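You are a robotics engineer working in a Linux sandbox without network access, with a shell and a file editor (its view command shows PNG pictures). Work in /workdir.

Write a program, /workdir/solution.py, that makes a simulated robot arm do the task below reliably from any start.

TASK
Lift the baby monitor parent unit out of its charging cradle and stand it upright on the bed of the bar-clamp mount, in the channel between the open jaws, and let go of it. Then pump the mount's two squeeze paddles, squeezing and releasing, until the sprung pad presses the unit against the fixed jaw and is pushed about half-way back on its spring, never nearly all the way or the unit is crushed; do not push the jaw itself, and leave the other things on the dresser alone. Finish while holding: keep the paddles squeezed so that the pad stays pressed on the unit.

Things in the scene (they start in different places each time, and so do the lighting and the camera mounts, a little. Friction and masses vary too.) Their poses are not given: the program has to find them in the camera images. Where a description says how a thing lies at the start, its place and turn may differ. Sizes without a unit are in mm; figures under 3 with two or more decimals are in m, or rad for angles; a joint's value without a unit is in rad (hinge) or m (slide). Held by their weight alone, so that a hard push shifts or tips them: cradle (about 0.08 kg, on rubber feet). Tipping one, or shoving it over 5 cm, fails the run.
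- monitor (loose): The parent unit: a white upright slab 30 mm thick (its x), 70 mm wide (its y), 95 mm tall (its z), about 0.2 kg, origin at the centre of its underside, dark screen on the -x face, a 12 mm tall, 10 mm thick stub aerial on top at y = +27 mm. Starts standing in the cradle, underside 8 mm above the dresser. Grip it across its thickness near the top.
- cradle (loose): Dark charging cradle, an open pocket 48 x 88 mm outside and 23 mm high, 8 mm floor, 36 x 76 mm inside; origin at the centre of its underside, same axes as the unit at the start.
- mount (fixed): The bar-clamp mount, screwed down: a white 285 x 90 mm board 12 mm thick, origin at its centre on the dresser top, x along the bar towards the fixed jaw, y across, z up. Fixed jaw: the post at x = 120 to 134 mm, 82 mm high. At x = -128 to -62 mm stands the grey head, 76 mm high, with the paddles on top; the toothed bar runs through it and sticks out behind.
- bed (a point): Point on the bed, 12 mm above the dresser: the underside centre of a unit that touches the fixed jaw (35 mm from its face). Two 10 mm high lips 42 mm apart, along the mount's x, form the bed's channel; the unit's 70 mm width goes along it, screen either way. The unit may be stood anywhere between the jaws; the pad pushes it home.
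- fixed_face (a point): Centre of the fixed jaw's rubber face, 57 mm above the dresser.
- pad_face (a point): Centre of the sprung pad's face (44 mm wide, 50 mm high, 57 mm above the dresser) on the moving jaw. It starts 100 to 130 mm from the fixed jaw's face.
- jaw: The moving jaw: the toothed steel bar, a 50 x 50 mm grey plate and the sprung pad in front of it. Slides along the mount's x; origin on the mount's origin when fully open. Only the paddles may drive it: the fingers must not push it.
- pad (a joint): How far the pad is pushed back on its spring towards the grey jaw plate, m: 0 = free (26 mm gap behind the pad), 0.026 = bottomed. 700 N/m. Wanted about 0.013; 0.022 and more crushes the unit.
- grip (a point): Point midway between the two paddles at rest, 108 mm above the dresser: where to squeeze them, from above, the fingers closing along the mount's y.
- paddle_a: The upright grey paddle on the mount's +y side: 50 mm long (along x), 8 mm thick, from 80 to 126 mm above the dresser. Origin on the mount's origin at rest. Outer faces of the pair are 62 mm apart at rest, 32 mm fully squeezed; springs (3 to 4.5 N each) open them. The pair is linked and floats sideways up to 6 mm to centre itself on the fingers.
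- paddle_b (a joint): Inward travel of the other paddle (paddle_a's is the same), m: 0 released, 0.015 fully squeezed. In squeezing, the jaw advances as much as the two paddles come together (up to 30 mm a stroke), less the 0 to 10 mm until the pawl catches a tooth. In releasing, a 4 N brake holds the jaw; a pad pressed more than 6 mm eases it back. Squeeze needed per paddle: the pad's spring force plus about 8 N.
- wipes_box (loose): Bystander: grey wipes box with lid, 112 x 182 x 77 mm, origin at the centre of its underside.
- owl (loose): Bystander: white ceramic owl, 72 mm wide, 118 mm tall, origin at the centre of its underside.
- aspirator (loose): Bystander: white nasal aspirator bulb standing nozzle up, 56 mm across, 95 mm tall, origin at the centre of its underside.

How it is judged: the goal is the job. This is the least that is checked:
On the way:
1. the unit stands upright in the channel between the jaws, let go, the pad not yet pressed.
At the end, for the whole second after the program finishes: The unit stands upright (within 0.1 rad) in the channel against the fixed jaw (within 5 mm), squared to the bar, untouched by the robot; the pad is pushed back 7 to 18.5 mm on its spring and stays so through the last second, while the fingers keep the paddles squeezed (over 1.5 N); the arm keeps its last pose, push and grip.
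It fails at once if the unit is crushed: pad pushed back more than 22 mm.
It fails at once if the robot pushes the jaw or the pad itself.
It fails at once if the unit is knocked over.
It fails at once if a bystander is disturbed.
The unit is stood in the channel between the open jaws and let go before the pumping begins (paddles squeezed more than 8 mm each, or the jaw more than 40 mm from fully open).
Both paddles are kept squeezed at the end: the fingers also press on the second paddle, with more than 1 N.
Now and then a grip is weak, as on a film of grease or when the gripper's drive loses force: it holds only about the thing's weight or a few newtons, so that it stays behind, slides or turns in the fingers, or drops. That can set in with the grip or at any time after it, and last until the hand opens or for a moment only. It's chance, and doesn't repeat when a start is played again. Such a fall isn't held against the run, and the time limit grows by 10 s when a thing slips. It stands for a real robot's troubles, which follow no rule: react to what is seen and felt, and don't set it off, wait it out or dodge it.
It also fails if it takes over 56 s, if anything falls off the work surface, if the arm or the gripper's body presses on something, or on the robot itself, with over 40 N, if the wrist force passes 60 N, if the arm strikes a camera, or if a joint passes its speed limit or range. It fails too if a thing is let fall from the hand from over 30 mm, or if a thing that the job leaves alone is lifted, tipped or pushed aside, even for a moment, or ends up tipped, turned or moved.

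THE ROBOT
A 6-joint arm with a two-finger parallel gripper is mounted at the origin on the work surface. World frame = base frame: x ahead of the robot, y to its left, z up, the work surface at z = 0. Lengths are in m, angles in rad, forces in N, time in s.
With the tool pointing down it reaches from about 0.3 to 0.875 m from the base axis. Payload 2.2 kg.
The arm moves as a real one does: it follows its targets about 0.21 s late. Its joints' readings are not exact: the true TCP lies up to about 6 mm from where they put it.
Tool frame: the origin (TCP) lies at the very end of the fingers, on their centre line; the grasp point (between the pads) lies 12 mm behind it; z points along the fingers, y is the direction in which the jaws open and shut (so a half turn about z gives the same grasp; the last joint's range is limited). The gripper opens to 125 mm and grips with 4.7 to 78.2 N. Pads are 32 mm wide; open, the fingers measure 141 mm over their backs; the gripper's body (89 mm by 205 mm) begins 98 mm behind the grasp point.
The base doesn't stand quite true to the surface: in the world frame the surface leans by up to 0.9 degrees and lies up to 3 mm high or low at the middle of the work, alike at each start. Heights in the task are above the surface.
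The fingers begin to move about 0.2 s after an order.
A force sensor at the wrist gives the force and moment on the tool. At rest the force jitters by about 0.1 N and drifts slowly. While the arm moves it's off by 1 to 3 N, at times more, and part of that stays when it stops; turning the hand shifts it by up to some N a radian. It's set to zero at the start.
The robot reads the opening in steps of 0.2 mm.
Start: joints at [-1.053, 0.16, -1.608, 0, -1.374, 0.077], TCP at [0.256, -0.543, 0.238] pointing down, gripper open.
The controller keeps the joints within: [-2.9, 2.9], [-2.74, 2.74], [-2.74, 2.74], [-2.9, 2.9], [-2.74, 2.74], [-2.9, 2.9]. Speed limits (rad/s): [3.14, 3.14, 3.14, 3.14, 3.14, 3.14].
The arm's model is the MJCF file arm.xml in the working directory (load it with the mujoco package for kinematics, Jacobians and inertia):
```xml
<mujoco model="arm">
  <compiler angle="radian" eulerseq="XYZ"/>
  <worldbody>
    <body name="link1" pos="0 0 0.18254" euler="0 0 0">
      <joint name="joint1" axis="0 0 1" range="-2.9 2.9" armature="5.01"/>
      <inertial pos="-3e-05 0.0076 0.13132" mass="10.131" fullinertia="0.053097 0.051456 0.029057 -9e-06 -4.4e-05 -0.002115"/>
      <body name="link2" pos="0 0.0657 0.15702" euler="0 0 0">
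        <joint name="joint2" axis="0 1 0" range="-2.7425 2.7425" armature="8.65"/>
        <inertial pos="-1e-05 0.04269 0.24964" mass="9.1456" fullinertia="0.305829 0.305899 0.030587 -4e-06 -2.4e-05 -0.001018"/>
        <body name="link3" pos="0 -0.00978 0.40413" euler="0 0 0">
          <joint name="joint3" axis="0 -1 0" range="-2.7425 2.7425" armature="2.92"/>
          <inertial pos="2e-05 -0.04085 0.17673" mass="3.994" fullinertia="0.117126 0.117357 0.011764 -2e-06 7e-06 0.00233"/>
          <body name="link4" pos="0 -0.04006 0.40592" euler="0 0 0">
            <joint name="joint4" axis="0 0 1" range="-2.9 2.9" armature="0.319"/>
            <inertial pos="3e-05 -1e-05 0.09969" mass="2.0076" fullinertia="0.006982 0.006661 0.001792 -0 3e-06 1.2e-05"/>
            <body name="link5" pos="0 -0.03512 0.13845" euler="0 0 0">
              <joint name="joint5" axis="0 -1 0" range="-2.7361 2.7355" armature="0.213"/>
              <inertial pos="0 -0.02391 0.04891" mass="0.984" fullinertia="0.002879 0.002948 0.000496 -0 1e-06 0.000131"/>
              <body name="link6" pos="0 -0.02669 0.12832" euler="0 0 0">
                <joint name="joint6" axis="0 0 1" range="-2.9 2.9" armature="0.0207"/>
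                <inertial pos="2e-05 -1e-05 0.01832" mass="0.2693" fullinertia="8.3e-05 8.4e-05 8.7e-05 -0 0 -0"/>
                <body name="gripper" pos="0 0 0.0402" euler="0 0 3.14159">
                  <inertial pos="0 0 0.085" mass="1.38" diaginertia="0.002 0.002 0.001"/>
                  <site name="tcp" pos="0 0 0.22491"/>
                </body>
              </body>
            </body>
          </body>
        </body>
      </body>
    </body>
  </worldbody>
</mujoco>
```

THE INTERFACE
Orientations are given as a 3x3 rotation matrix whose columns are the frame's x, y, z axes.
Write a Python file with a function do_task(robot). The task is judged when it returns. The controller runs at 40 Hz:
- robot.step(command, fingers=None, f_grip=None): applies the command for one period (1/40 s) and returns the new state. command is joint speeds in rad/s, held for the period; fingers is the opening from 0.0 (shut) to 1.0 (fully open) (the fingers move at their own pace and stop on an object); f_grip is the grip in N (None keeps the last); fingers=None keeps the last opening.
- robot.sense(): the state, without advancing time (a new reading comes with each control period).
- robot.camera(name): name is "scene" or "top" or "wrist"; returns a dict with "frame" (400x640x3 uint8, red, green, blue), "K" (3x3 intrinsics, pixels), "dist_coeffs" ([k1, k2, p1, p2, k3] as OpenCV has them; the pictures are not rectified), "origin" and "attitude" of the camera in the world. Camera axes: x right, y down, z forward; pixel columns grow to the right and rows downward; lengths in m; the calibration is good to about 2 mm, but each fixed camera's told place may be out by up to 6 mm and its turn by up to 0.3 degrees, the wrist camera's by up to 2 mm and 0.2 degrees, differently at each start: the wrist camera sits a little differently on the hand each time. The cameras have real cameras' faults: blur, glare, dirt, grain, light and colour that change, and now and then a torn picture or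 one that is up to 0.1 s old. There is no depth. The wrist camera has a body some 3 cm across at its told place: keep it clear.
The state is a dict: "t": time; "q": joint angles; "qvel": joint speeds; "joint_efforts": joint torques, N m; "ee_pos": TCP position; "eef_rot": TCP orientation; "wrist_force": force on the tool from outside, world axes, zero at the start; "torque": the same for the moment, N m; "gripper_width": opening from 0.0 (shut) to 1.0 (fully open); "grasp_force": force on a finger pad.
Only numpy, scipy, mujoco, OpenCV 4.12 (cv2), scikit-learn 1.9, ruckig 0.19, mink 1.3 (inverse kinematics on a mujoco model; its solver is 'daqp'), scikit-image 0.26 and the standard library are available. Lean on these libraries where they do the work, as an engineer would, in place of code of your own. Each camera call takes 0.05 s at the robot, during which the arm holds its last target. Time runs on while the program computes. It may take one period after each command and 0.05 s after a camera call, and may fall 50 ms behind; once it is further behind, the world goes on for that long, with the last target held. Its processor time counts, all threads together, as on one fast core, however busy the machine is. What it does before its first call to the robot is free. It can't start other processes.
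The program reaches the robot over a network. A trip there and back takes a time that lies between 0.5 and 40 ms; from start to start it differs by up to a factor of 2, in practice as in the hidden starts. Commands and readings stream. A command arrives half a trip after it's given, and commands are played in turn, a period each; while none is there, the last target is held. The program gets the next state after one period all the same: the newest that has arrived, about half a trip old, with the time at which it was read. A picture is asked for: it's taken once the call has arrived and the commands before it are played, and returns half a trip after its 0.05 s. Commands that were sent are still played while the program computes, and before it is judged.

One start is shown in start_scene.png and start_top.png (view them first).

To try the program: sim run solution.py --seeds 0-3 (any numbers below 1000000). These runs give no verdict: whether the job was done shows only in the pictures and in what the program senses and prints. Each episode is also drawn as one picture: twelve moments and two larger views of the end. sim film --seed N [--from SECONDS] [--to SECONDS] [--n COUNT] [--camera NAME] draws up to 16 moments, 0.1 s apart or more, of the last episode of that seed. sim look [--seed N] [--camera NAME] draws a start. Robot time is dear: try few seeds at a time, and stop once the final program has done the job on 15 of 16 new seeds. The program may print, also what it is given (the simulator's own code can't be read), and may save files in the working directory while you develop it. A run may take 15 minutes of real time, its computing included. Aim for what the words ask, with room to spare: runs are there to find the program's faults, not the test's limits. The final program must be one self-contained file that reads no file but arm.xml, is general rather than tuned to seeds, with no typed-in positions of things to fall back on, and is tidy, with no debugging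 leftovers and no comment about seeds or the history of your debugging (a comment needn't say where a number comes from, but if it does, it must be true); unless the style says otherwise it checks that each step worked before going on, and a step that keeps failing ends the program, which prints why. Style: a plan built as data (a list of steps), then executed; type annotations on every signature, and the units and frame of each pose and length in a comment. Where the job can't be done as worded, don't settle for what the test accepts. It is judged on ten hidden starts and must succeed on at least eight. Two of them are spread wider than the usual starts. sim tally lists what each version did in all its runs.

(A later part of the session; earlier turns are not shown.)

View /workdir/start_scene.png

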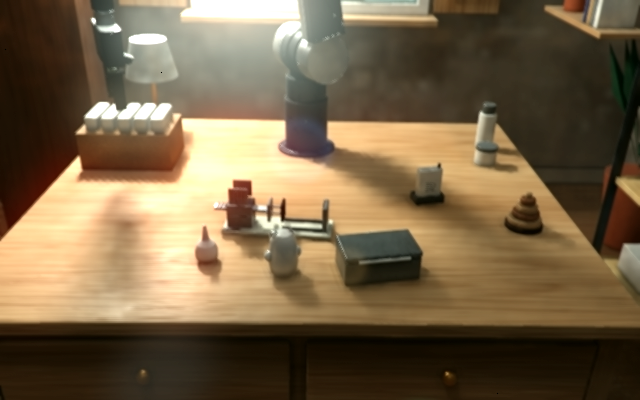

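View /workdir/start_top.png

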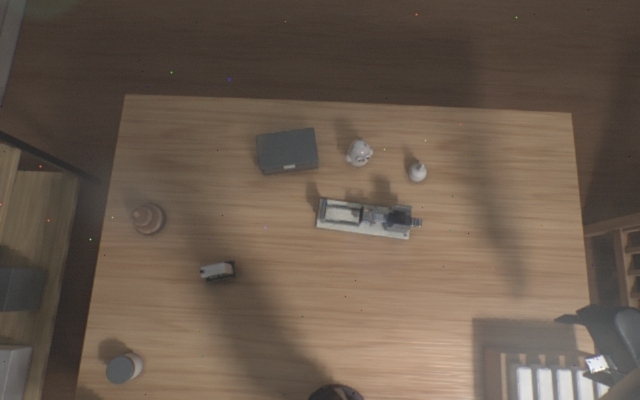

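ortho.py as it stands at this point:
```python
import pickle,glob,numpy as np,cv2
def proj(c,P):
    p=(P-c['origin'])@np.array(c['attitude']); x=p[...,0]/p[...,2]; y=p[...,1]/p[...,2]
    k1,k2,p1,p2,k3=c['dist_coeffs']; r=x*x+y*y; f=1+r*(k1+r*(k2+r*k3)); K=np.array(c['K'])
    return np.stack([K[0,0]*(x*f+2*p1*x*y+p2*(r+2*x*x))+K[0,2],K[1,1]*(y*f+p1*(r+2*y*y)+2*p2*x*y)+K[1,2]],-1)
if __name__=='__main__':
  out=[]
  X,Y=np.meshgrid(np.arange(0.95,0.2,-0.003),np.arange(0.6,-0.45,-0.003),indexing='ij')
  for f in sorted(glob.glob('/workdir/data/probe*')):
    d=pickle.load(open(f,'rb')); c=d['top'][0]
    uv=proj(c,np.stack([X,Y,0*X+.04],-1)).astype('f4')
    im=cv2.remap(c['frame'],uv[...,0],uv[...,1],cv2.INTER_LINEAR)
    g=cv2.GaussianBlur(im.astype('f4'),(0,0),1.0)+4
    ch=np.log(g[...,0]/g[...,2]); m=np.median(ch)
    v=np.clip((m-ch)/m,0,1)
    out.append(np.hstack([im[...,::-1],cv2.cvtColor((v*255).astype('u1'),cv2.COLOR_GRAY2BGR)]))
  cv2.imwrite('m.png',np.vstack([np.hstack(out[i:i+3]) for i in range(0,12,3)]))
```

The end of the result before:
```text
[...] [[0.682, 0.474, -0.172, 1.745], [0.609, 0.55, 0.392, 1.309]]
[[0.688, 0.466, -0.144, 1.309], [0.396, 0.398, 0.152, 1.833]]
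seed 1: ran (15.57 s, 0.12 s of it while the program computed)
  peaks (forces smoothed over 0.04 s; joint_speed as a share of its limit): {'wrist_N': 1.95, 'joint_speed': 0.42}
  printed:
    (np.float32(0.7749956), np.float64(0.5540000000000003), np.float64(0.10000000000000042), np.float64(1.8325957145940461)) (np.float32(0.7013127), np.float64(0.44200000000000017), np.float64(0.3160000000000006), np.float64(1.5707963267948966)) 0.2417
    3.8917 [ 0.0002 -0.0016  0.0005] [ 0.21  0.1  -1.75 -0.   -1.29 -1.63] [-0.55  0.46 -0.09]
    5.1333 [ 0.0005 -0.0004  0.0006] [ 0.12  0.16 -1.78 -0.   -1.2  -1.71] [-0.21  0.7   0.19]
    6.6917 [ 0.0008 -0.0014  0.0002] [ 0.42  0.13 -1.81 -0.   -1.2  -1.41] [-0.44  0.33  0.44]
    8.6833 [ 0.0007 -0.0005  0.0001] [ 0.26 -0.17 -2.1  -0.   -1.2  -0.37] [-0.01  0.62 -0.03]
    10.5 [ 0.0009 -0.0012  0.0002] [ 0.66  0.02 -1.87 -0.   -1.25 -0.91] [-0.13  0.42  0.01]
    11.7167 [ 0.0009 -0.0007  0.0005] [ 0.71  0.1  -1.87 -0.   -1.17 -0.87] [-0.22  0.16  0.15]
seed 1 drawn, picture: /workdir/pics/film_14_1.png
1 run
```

```bash
cd /workdir; python - <<'E'
import pickle,glob,numpy as np,cv2
d=pickle.load(open(sorted(glob.glob('data/survey*'))[-1],'rb'))
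ims=[cv2.resize(c['frame'][...,::-1],None,fx=1.5,fy=1.5,interpolation=cv2.INTER_CUBIC) for c,s in d['v']]
cv2.imwrite('m.png',np.vstack([np.hstack(ims[i:i+2]) for i in range(0,4,2)]))
cv2.imwrite('m2.png',np.vstack([np.hstack(ims[i:i+2]) for i in range(4,8,2)]))
for p,q,s in d['log'][-100::3]: print(s['t'],round(s['gripper_width']*125,1),round(s['grasp_force'],2))
E
```

View /workdir/m.png

View /workdir/m2.png

```text
11.5917 125.0 0.0
11.6667 125.0 0.0
11.8083 125.0 0.0
11.8833 125.0 0.0
11.9583 125.0 0.0
12.0333 121.8 0.0
12.1083 106.0 0.0
12.1833 86.1 0.0
12.2583 65.7 0.0
12.3333 45.1 0.0
12.4083 24.3 0.0
12.4833 6.4 0.0
12.5583 1.4 0.0
12.6333 0.5 0.0
12.7083 0.5 0.0
12.7833 0.5 0.0
12.8583 0.5 0.0
12.9333 0.5 0.0
13.075 0.5 0.0
13.15 0.5 0.0
13.225 0.5 0.0
13.3 8.0 0.0
13.375 25.9 0.0
13.45 46.0 0.0
13.525 59.1 0.0
13.6 61.8 0.0
13.675 62.3 0.0
13.75 62.5 0.0
13.825 62.5 0.0
13.9 62.5 0.0
13.975 62.5 0.0
14.05 62.5 0.0
14.125 62.5 0.0
14.2 62.5 0.0
```

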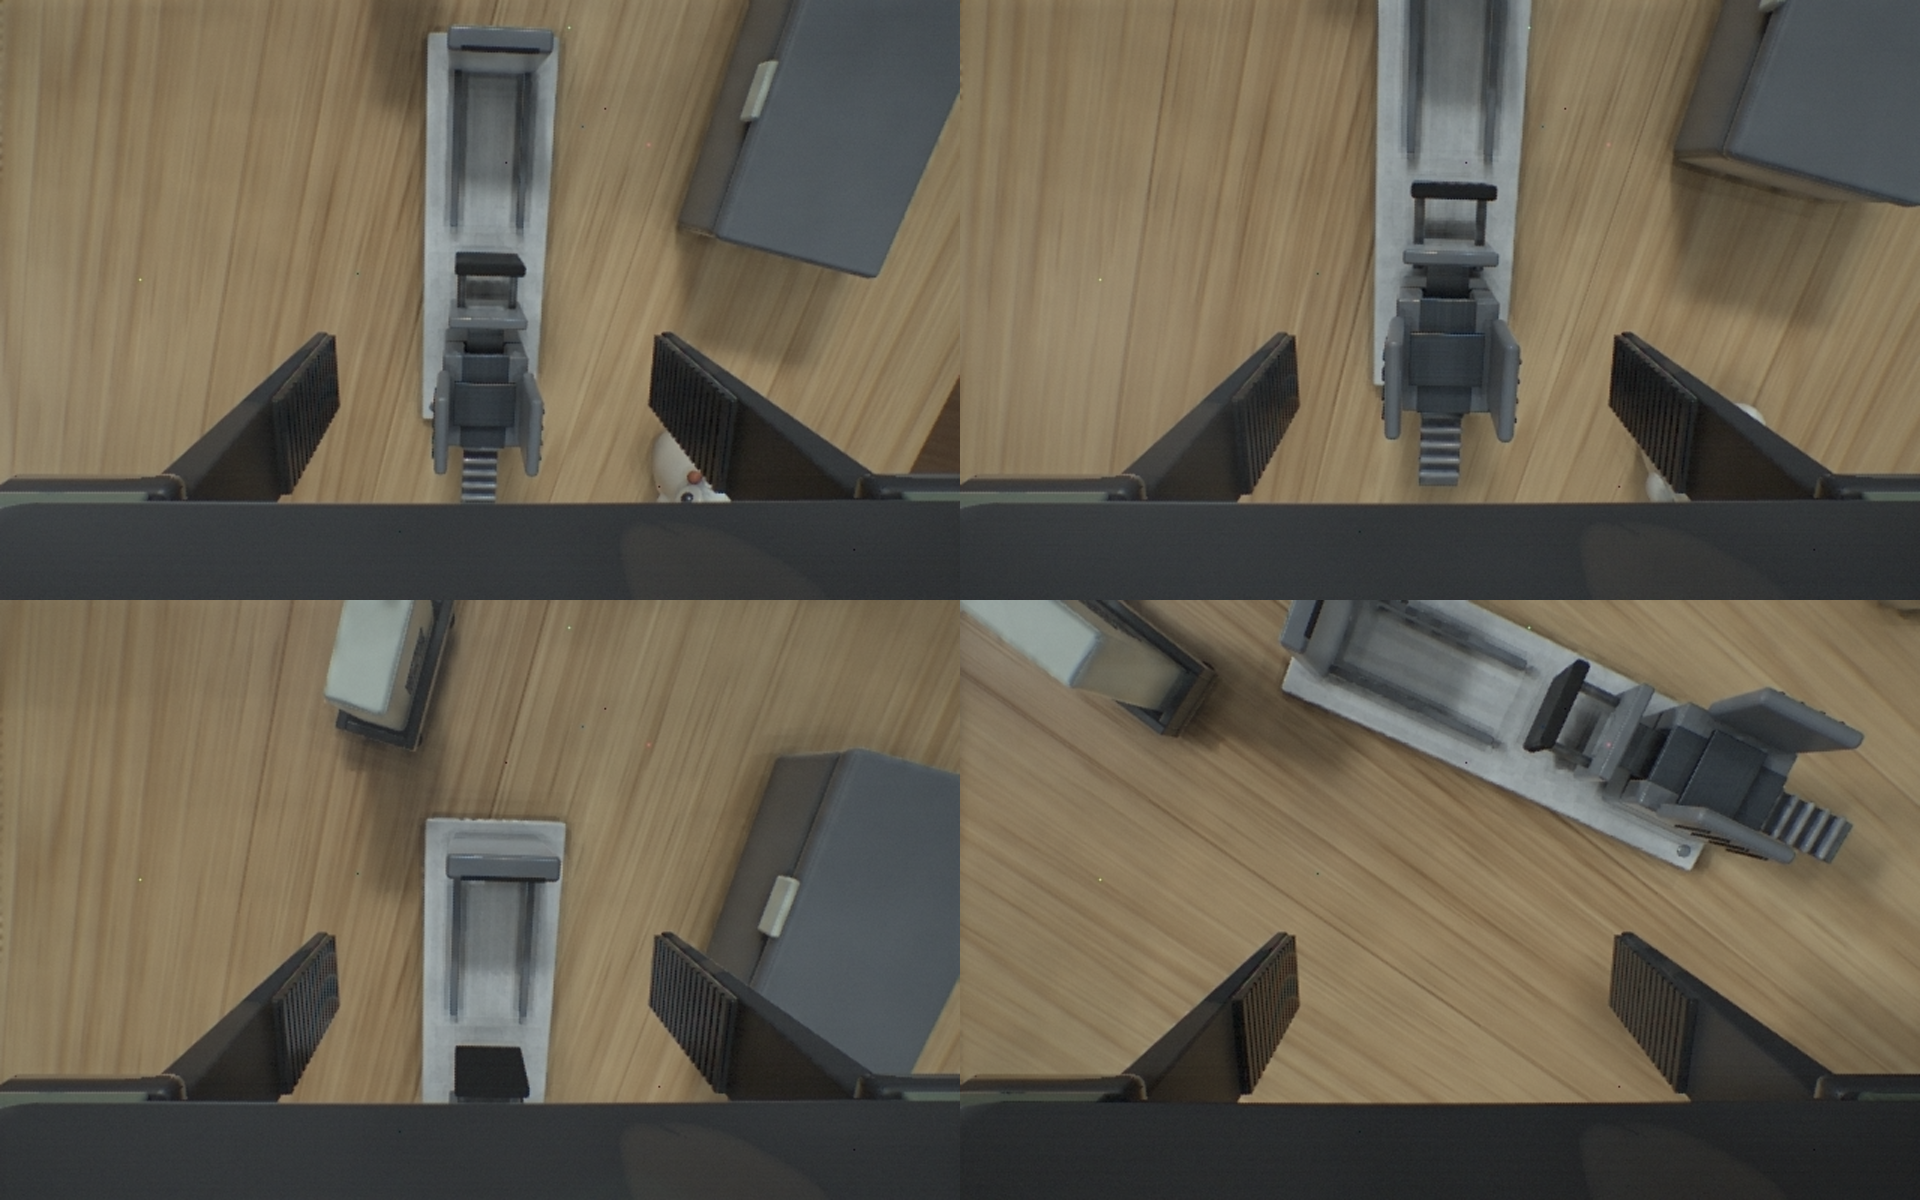

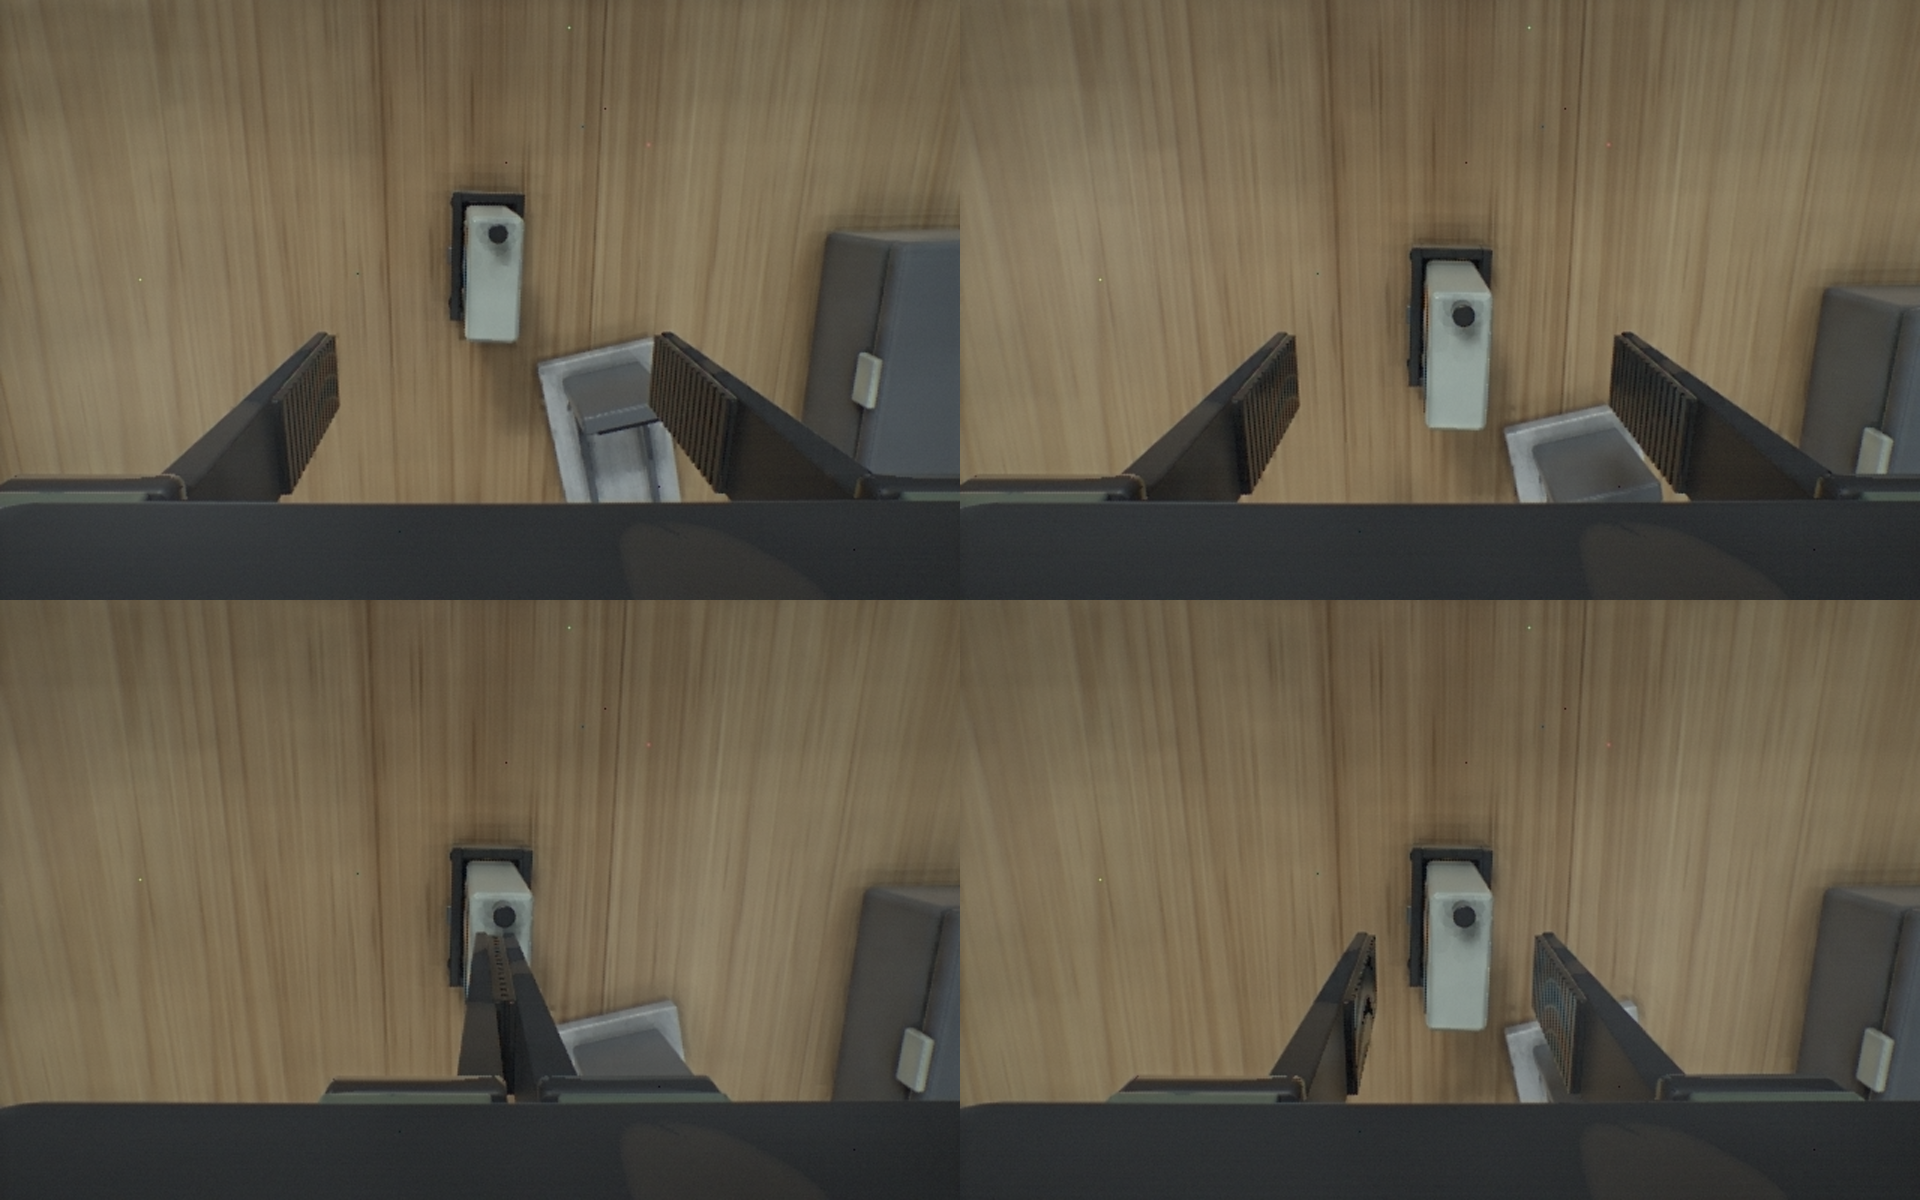

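```bash
cd /workdir; cat > meas.py <<'E'
import pickle,glob,numpy as np,cv2
from ortho import proj
from scipy.optimize import minimize
from scipy.ndimage import map_coordinates
d=pickle.load(open(sorted(glob.glob('data/survey*'))[-1],'rb'))
def W(p,P):
    c,s=np.cos(p[3]),np.sin(p[3]); return P@np.array([[c,s,0],[-s,c,0],[0,0,1]])+p[:3]
def rect(x0,x1,y0,y1,z): 
    c=np.array([[x0,y0,z],[x1,y0,z],[x1,y1,z],[x0,y1,z]]); return [(c[i],c[(i+1)%4]) for i in range(4)]
E=rect(-.1425,.1425,-.045,.045,.012)+rect(-.12,-.07,.023,.031,.126)+rect(-.12,-.07,-.031,-.023,.126)
P=np.vstack([np.linspace(a,b,max(2,int(np.linalg.norm(a-b)/.003))) for a,b in E])
p=np.array([d['mo'][1],d['mo'][2]+.01,0,d['mo'][3]])
for sg in (5,2.5,1.2):
    G=[]
    for c,s in d['v'][:4]:
        g=cv2.GaussianBlur(c['frame'].astype('f4'),(0,0),sg); G.append(np.sqrt((cv2.Sobel(g,-1,1,0)**2+cv2.Sobel(g,-1,0,1)**2).sum(-1)))
    f=lambda p:-sum(np.sqrt(map_coordinates(g,proj(c,W(p,P))[:,::-1].T,order=1)).sum() for g,(c,s) in zip(G,d['v']))
    p=minimize(f,p,method='Nelder-Mead',options=dict(initial_simplex=p+np.vstack([np.zeros(4),np.diag([.004,.004,.003,.03])]),xatol=1e-5)).x; print(p)
rows=[]
X,Y=np.meshgrid(np.arange(-.18,.16,.00025),np.arange(.05,-.05,-.00025))
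for v,z in ((0,.012),(2,.022),(0,.082),(1,.082),(1,.126)):
    c=d['v'][v][0]; uv=proj(c,W(p,np.stack([X,Y,0*X+z],-1))).astype('f4')
    im=cv2.remap(c['frame'][...,::-1],uv[...,0],uv[...,1],cv2.INTER_CUBIC); im=np.clip(im*1.5,0,255).astype('u1')
    for x in range(-180,160,10):
        u=int((x+180)*4); cv2.line(im,(u,0),(u,12),(0,0,255)); cv2.line(im,(u,195),(u,205),(0,0,255)); cv2.putText(im,str(x),(u-10,24),0,.35,(0,255,255))
    for y in range(-40,50,10):
        for u in (300,800,1200): cv2.line(im,(u,200-4*y),(u+10,200-4*y),(0,0,255))
    rows.append(im)
cv2.imwrite('m.png',np.vstack(rows))
E
python meas.py
```

View /workdir/m.png

```text
[ 0.55779472  0.09136714 -0.01412686  1.80328292]
[ 0.55759476  0.09080224 -0.01202782  1.80206234]
[ 0.55740662  0.09094209 -0.01268787  1.7993895 ]
```

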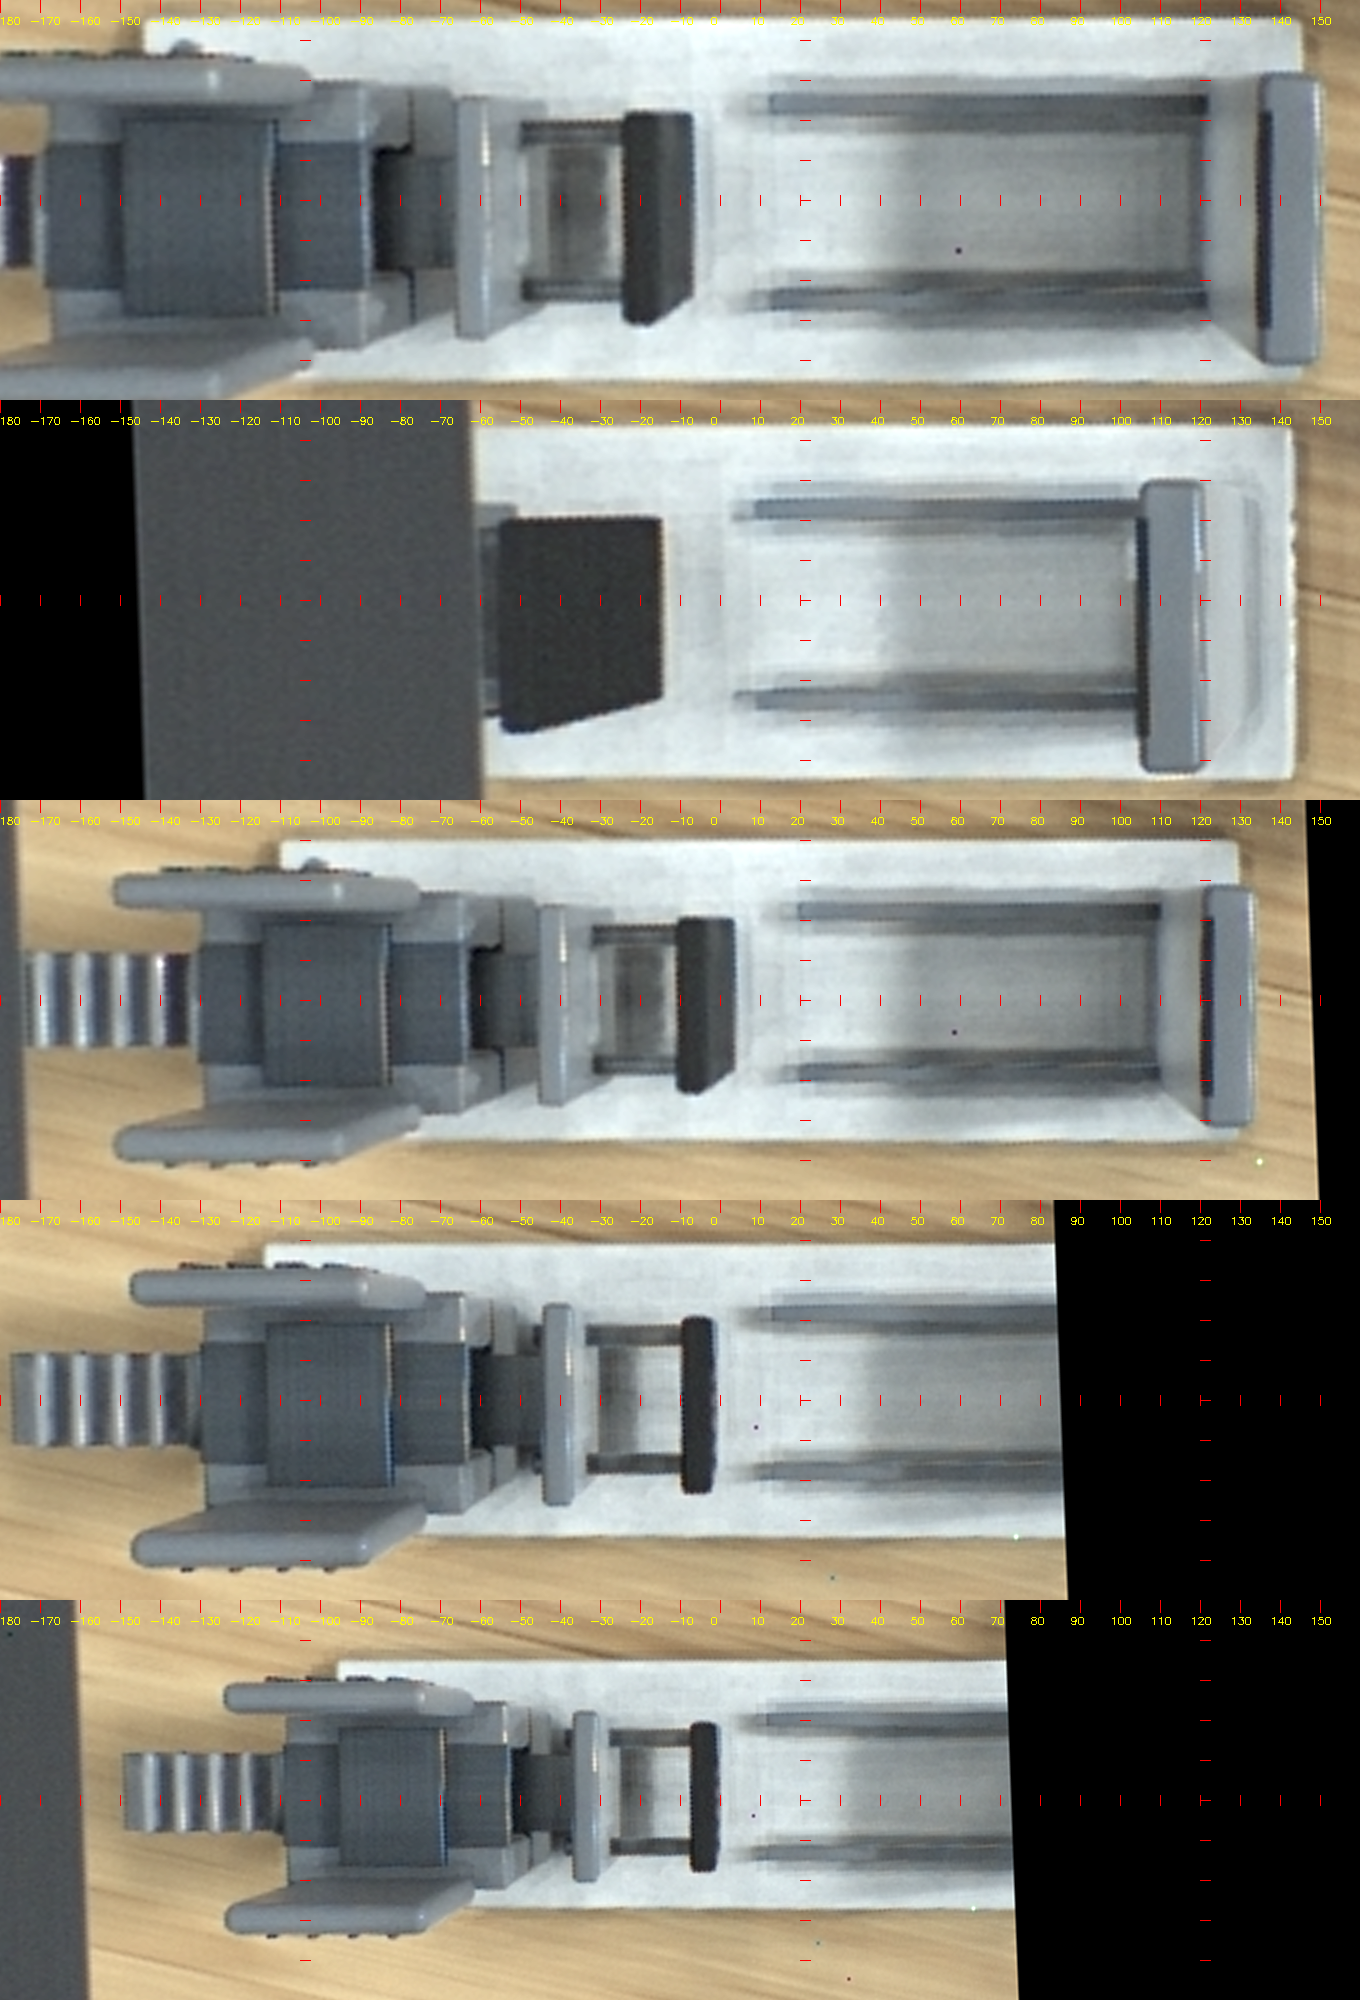

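```bash
cd /workdir; cat > p1_head.py <<'E'
"""Stand the baby monitor's parent unit in the bar-clamp mount, pump the clamp shut and hold it.

Units: m, rad, N, s, unless a comment says otherwise.
Frames: "world" is the robot's base frame as its joint readings give it; "mount", "unit" and
"tool" are the frames of the task description.
"""
from __future__ import annotations

from dataclasses import dataclass, field, replace
from itertools import product
from typing import Any, Callable, Sequence

import cv2
import mink
import mujoco
import numpy as np
from ruckig import InputParameter, Ruckig, Trajectory
from scipy.ndimage import map_coordinates
from scipy.spatial.transform import Rotation
from skimage.feature import peak_local_max

Array = np.ndarray
cv2.setNumThreads(1)


class StepFailed(Exception):
    """A step did not do what it should; the message says why."""


E
cat > p2_vision.py <<'E'
# ---------------------------------------------------------------- shapes and poses

@dataclass(frozen=True)
class Pose:
    """A frame in the world frame: origin in m, axes as the columns of a rotation matrix."""
    origin: Array
    axes: Array

    @staticmethod
    def upright(origin: Sequence[float], yaw: float) -> Pose:
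        return Pose(np.array(origin, float), Rotation.from_euler("z", yaw).as_matrix())

    @property
    def yaw(self) -> float:
        """Heading of the frame's x axis about the world's z, rad."""
        return float(np.arctan2(self.axes[1, 0], self.axes[0, 0]))

    @property
    def lean(self) -> float:
        """Angle between the frame's z and the world's z, rad."""
        return float(np.arccos(np.clip(self.axes[2, 2], -1, 1)))

    def to_world(self, points: Any) -> Array:
        return np.asarray(points) @ self.axes.T + self.origin

    def to_local(self, points: Any) -> Array:
        return (np.asarray(points) - self.origin) @ self.axes


def boxes(*rows: Sequence[float]) -> Array:
    """Rows of (x0, x1, y0, y1, z0, z1) in mm -> array [box, axis, low/high] in m."""
    return np.array(rows, float).reshape(-1, 3, 2) / 1000


# Shapes as boxes, written in mm in the thing's own frame. The sizes that the task does not give
# were measured in wrist-camera pictures.
UNIT = boxes((-15, 15, -35, 35, 0, 95), (-4.5, 4.5, 22.5, 31.5, 95, 107))      # body, aerial
CRADLE = boxes((-24, 24, -44, 44, -8, 15))                                     # in the unit frame
MOUNT = boxes((-142.5, 142.5, -45, 45, 0, 12),                                 # board
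              (10, 120, 21, 26, 12, 22), (10, 120, -26, -21, 12, 22),          # lips
              (120, 134, -30, 30, 12, 82),                                     # fixed jaw
              (-128, -62, -27, 27, 12, 76),                                    # head
              (-120, -70, 23, 31, 80, 126), (-120, -70, -31, -23, 80, 126))    # paddles
PAD = boxes((-8, 0, -22, 22, 32, 82))        # mount frame, with the pad's face at x = 0
PLATE = boxes((-42, -34, -25, 25, 32, 82))   # the jaw's plate behind that pad, spring free


def slid(shape: Array, dx: float) -> Array:
    """The shape moved by dx (m) along its own x."""
    return shape + np.array([dx, 0, 0])[:, None]


def edge_samples(shape: Array, spacing: float) -> tuple[Array, Array]:
    """Points (m, shape frame) along all box edges, short of the corners, and edge directions."""
    points, directions = [], []
    for box, axis in product(shape, range(3)):
        low, high = box[axis, 0] + 0.002, box[axis, 1] - 0.002
        count = max(1, round((high - low) / spacing))
        others = [a for a in range(3) if a != axis]
        for corner in product(*box[others]):
            line = np.empty((count, 3))
            line[:, axis] = low + (np.arange(count) + 0.5) / count * (high - low)
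            line[:, others] = corner
            points.append(line)
            directions.append(np.tile(np.eye(3)[axis], (count, 1)))
    return np.vstack(points), np.vstack(directions)


def hidden(points: Array, eye: Array, shape: Array) -> Array:
    """Which points a box hides from the eye (all in m, shape frame)."""
    inner = shape + np.array([2e-4, -2e-4])
    rays = (eye - points)[:, None, :, None] + 1e-12
    cuts = (inner[None] - points[:, None, :, None]) / rays
    enter, leave = cuts.min(3).max(2), cuts.max(3).min(2)
    return ((enter < leave) & (leave > 0) & (enter < 1)).any(1)


# ---------------------------------------------------------------- vision

WRIST_CLEAR_ROWS = 312   # px: below this row the wrist camera sees only the gripper's body


class View:
    """An undistorted picture with its camera's pose (world) and its colour gradients."""

    def __init__(self, shots: Sequence[dict], hand: tuple[Pose, float] | None = None) -> None:
        """hand: for the wrist camera, the tool's pose (world) and the fingers' opening (m)."""
        shot = shots[-1]
        frames = [np.asarray(s["frame"]) for s in shots]
        frame = np.sort(frames, axis=0)[len(frames) // 2]   # the median drops a torn picture
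        self.K = np.array(shot["K"], float)
        self.camera = Pose(np.array(shot["origin"], float), np.array(shot["attitude"], float))
        self.image = cv2.undistort(frame, self.K, np.array(shot["dist_coeffs"], float))
        self.hand = hand
        self._tensors: dict[float, Array] = {}

    def project(self, points: Array) -> Array:
        """World points (m) -> pixels (column, row)."""
        rays = self.camera.to_local(points) @ self.K.T
        return rays[..., :2] / rays[..., 2:]

    def sees(self, points: Array) -> Array:
        """Which world points (m) lie inside the picture and are not behind the gripper."""
        rows, columns = self.image.shape[:2]
        pixels = self.project(points)
        inside = ((pixels > 5) & (pixels < [columns - 6, rows - 6])).all(1)
        if self.hand is None:
            return inside
        tool, opening = self.hand
        y = opening * 500   # mm, tool frame: the inner face of a finger
        fingers = boxes((-18, 18, y - 1.5, y + 14, -50, 2), (-18, 18, -y - 14, 1.5 - y, -50, 2),
                        (-20, 20, y, y + 28, -130, -50), (-20, 20, -y - 28, -y, -130, -50))
        covered = hidden(tool.to_local(points), tool.to_local(self.camera.origin), fingers)
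        return inside & ~covered & (pixels[:, 1] < WRIST_CLEAR_ROWS)

    def contrast(self, pixels: Array, normals: Array, blur: float) -> Array:
        """Colour step across an edge with these normals at these pixels, in grey levels."""
        if blur not in self._tensors:
            smooth = cv2.GaussianBlur(self.image.astype(np.float32), (0, 0), blur)
            gx, gy = (cv2.Sobel(smooth, -1, *order, scale=0.3 * blur) for order in ((1, 0), (0, 1)))
            mean = np.full((1, 3), 1 / 3)
            self._tensors[blur] = np.dstack([cv2.transform(g, mean) for g in (gx * gx, gx * gy, gy * gy)])
        grid = pixels.astype(np.float32)
        xx, xy, yy = np.moveaxis(cv2.remap(self._tensors[blur], grid, None, cv2.INTER_LINEAR), -1, 0)
        nx, ny = normals[..., 0], normals[..., 1]
        return np.sqrt(np.maximum(xx * nx * nx + 2 * xy * nx * ny + yy * ny * ny, 0))

    def outline(self, shape: Array, pose: Pose, spacing: float,
                cover: Array | None = None) -> tuple[Array, Array]:
        """The shape's visible edge points (m, shape frame) and their normals in the picture.

        cover: more boxes, in the same frame, that hide edges.
        """
        points, directions = edge_samples(shape, spacing)
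        solid = shape if cover is None else np.vstack([shape, cover])
        world = pose.to_world(points)
        along = self.project(pose.to_world(points + 1e-3 * directions)) - self.project(world)
        length = np.linalg.norm(along, axis=1)
        keep = self.sees(world) & ~hidden(points, pose.to_local(self.camera.origin), solid)
        keep &= length > 0.25 * length.max()   # edges seen end-on say nothing
        return points[keep], (along[:, ::-1] * [-1, 1] / length[:, None])[keep]

    def match(self, candidates: Array, normals: Array, blur: float) -> Array:
        """How well each set of world points [set, point, xyz] (m) lies on edges, 0 to 1."""
        pixels = self.project(candidates)
        across = self.contrast(pixels, normals, blur)
        along = self.contrast(pixels, normals[:, ::-1] * [-1, 1], blur)
        step = np.maximum(across - along, 0)
        return (step / (step + 15)).mean(1)


def search(view: View, shape: Array, guess: Pose, reach: float, stride: float,
           turns: Sequence[float], blur: float) -> tuple[float, Pose]:
    """Best (match, pose) within reach (m) of the guess in the world's xy, over turns (rad)."""
    span = np.arange(-reach, reach + 1e-9, stride)
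    shifts = np.array([(x, y, 0) for x, y in product(span, span)])
    best = (0.0, guess)
    for turn in turns:
        pose = Pose(guess.origin, Rotation.from_euler("z", turn).as_matrix() @ guess.axes)
        points, normals = view.outline(shape, pose, 0.007)
        if len(points) < 10:
            continue
        scores = view.match(pose.to_world(points) + shifts[:, None], normals, blur)
        if scores.max() > best[0]:
            best = (float(scores.max()), Pose(pose.origin + shifts[scores.argmax()], pose.axes))
    return best


def refine(view: View, shape: Array, guess: Pose, spread: Sequence[float],
           ranges: Sequence[int] = (5, 4, 3, 3, 2, 2), cover: Array | None = None) -> tuple[float, Pose]:
    """Pull the shape's edges on to the picture's; returns (share of edges found, pose).

    spread: how far the guess may be out along (m) and about (rad) the shape's x, y, z.
    ranges: how far to look for an edge in each round, px.
    """
    def moved(change: Array) -> Pose:
        return Pose(guess.to_world(change[:3]), guess.axes @ Rotation.from_rotvec(change[3:]).as_matrix())

    change, stiffness = np.zeros(6), np.diag(1 / np.square(spread))
    points, normals = view.outline(shape, guess, 0.003, cover)
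    if len(points) < 15:
        return 0.0, guess
    for reach in ranges:
        pixels = view.project(moved(change).to_world(points))
        offsets = np.arange(-reach - 0.5, reach + 0.6, 0.25)
        profile = view.contrast(pixels[:, None] + offsets[:, None] * normals[:, None], normals[:, None], 1.0)
        peaks = (profile[:, 1:-1] >= profile[:, 2:]) & (profile[:, 1:-1] > profile[:, :-2])
        merit = peaks * profile[:, 1:-1] * np.exp(-0.5 * (offsets[1:-1] / reach) ** 2)
        error, strength = offsets[1:-1][merit.argmax(1)], merit.max(1)
        weight = 0.2 * strength / (strength + 15) / (1 + (2 * error / reach) ** 2)
        jacobian = np.column_stack([
            ((view.project(moved(change + nudge).to_world(points)) - pixels) * normals).sum(1) / 1e-5
            for nudge in 1e-5 * np.eye(6)])
        change += np.linalg.solve(jacobian.T @ (weight[:, None] * jacobian) + stiffness,
                                  jacobian.T @ (weight * error) - stiffness @ change)
    return float(np.mean((strength > 6) & (np.abs(error) < 1.3))), moved(change)


E
cat > viz.py <<'E'
import cv2,numpy as np,pickle,glob
def draw(view,items,scale=2):
    im=cv2.resize(view.image[...,::-1],None,fx=scale,fy=scale,interpolation=cv2.INTER_CUBIC)
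    for k,(shape,pose) in enumerate(items):
        p,n=view.outline(shape,pose,.003)
        for u in view.project(pose.to_world(p)): cv2.circle(im,tuple(int(x) for x in np.round((u+.5)*scale-.5)),1,[(0,0,255),(0,255,0),(255,0,255),(255,255,0)][k%4],-1)
    return im
def grid(ims,n,name='m.png'):
    ims=list(ims)
    while len(ims)%n: ims.append(0*ims[0])
    cv2.imwrite(name,np.vstack([np.hstack(ims[i:i+n]) for i in range(0,len(ims),n)]))
E
cat p1_head.py p2_vision.py > vis.py; cat > t1.py <<'E'
from vis import *; from viz import *; import time
d=pickle.load(open(sorted(glob.glob('data/survey*'))[-1],'rb'))
ims=[]
for i,(c,s) in enumerate(d['v']):
    t=time.time()
    v=View([c],(Pose(s['ee_pos'],s['eef_rot']),s['gripper_width']*.125))
    if i<4: shape=MOUNT; g=Pose.upright([d['mo'][1],d['mo'][2],0],d['mo'][3])
    else: shape=np.vstack([UNIT,CRADLE]); g=Pose.upright([d['un'][1],d['un'][2],0.008],d['un'][3]-np.pi/2)
    sc,p=search(v,shape,g,.021,.003,np.radians(np.arange(-8,9,2)),2.)
    q,p=refine(v,shape,p,[.01,.01,.008,.008,.008,.1])
    print(i,round(sc,2),round(q,2),np.round(p.origin*1000,1),np.round(Rotation.from_matrix(p.axes).as_euler('ZYX',degrees=True),2),round(time.time()-t,2))
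    ims.append(draw(v,[(shape,p)],1.5))
grid(ims[:6],2)
E
python t1.py
```

View /workdir/m.png

```text
0 0.48 0.75 [557.4  89.7  -6.5] [ 1.0315e+02 -2.0000e-02  6.1000e-01] 0.11
1 0.46 0.56 [554.9  90.8  -2. ] [1.0476e+02 3.0000e-02 2.8000e-01] 0.09
2 0.53 0.84 [558.   91.2  -8.4] [102.98  -0.15   0.22] 0.09
3 0.49 0.68 [556.4  91.   -5.6] [ 1.0303e+02 -7.0000e-02  6.2000e-01] 0.12
4 0.63 0.89 [444.  300.9  -3. ] [-1.39  0.43 -0.29] 0.05
5 0.59 0.81 [445.4 300.9  -1.8] [-0.6   0.17 -0.01] 0.04
6 0.57 0.65 [444.3 299.    5.8] [-1.92  0.03 -0.08] 0.04
7 0.58 0.82 [445.2 300.7  -2.5] [-0.84  0.33 -0.03] 0.04
```

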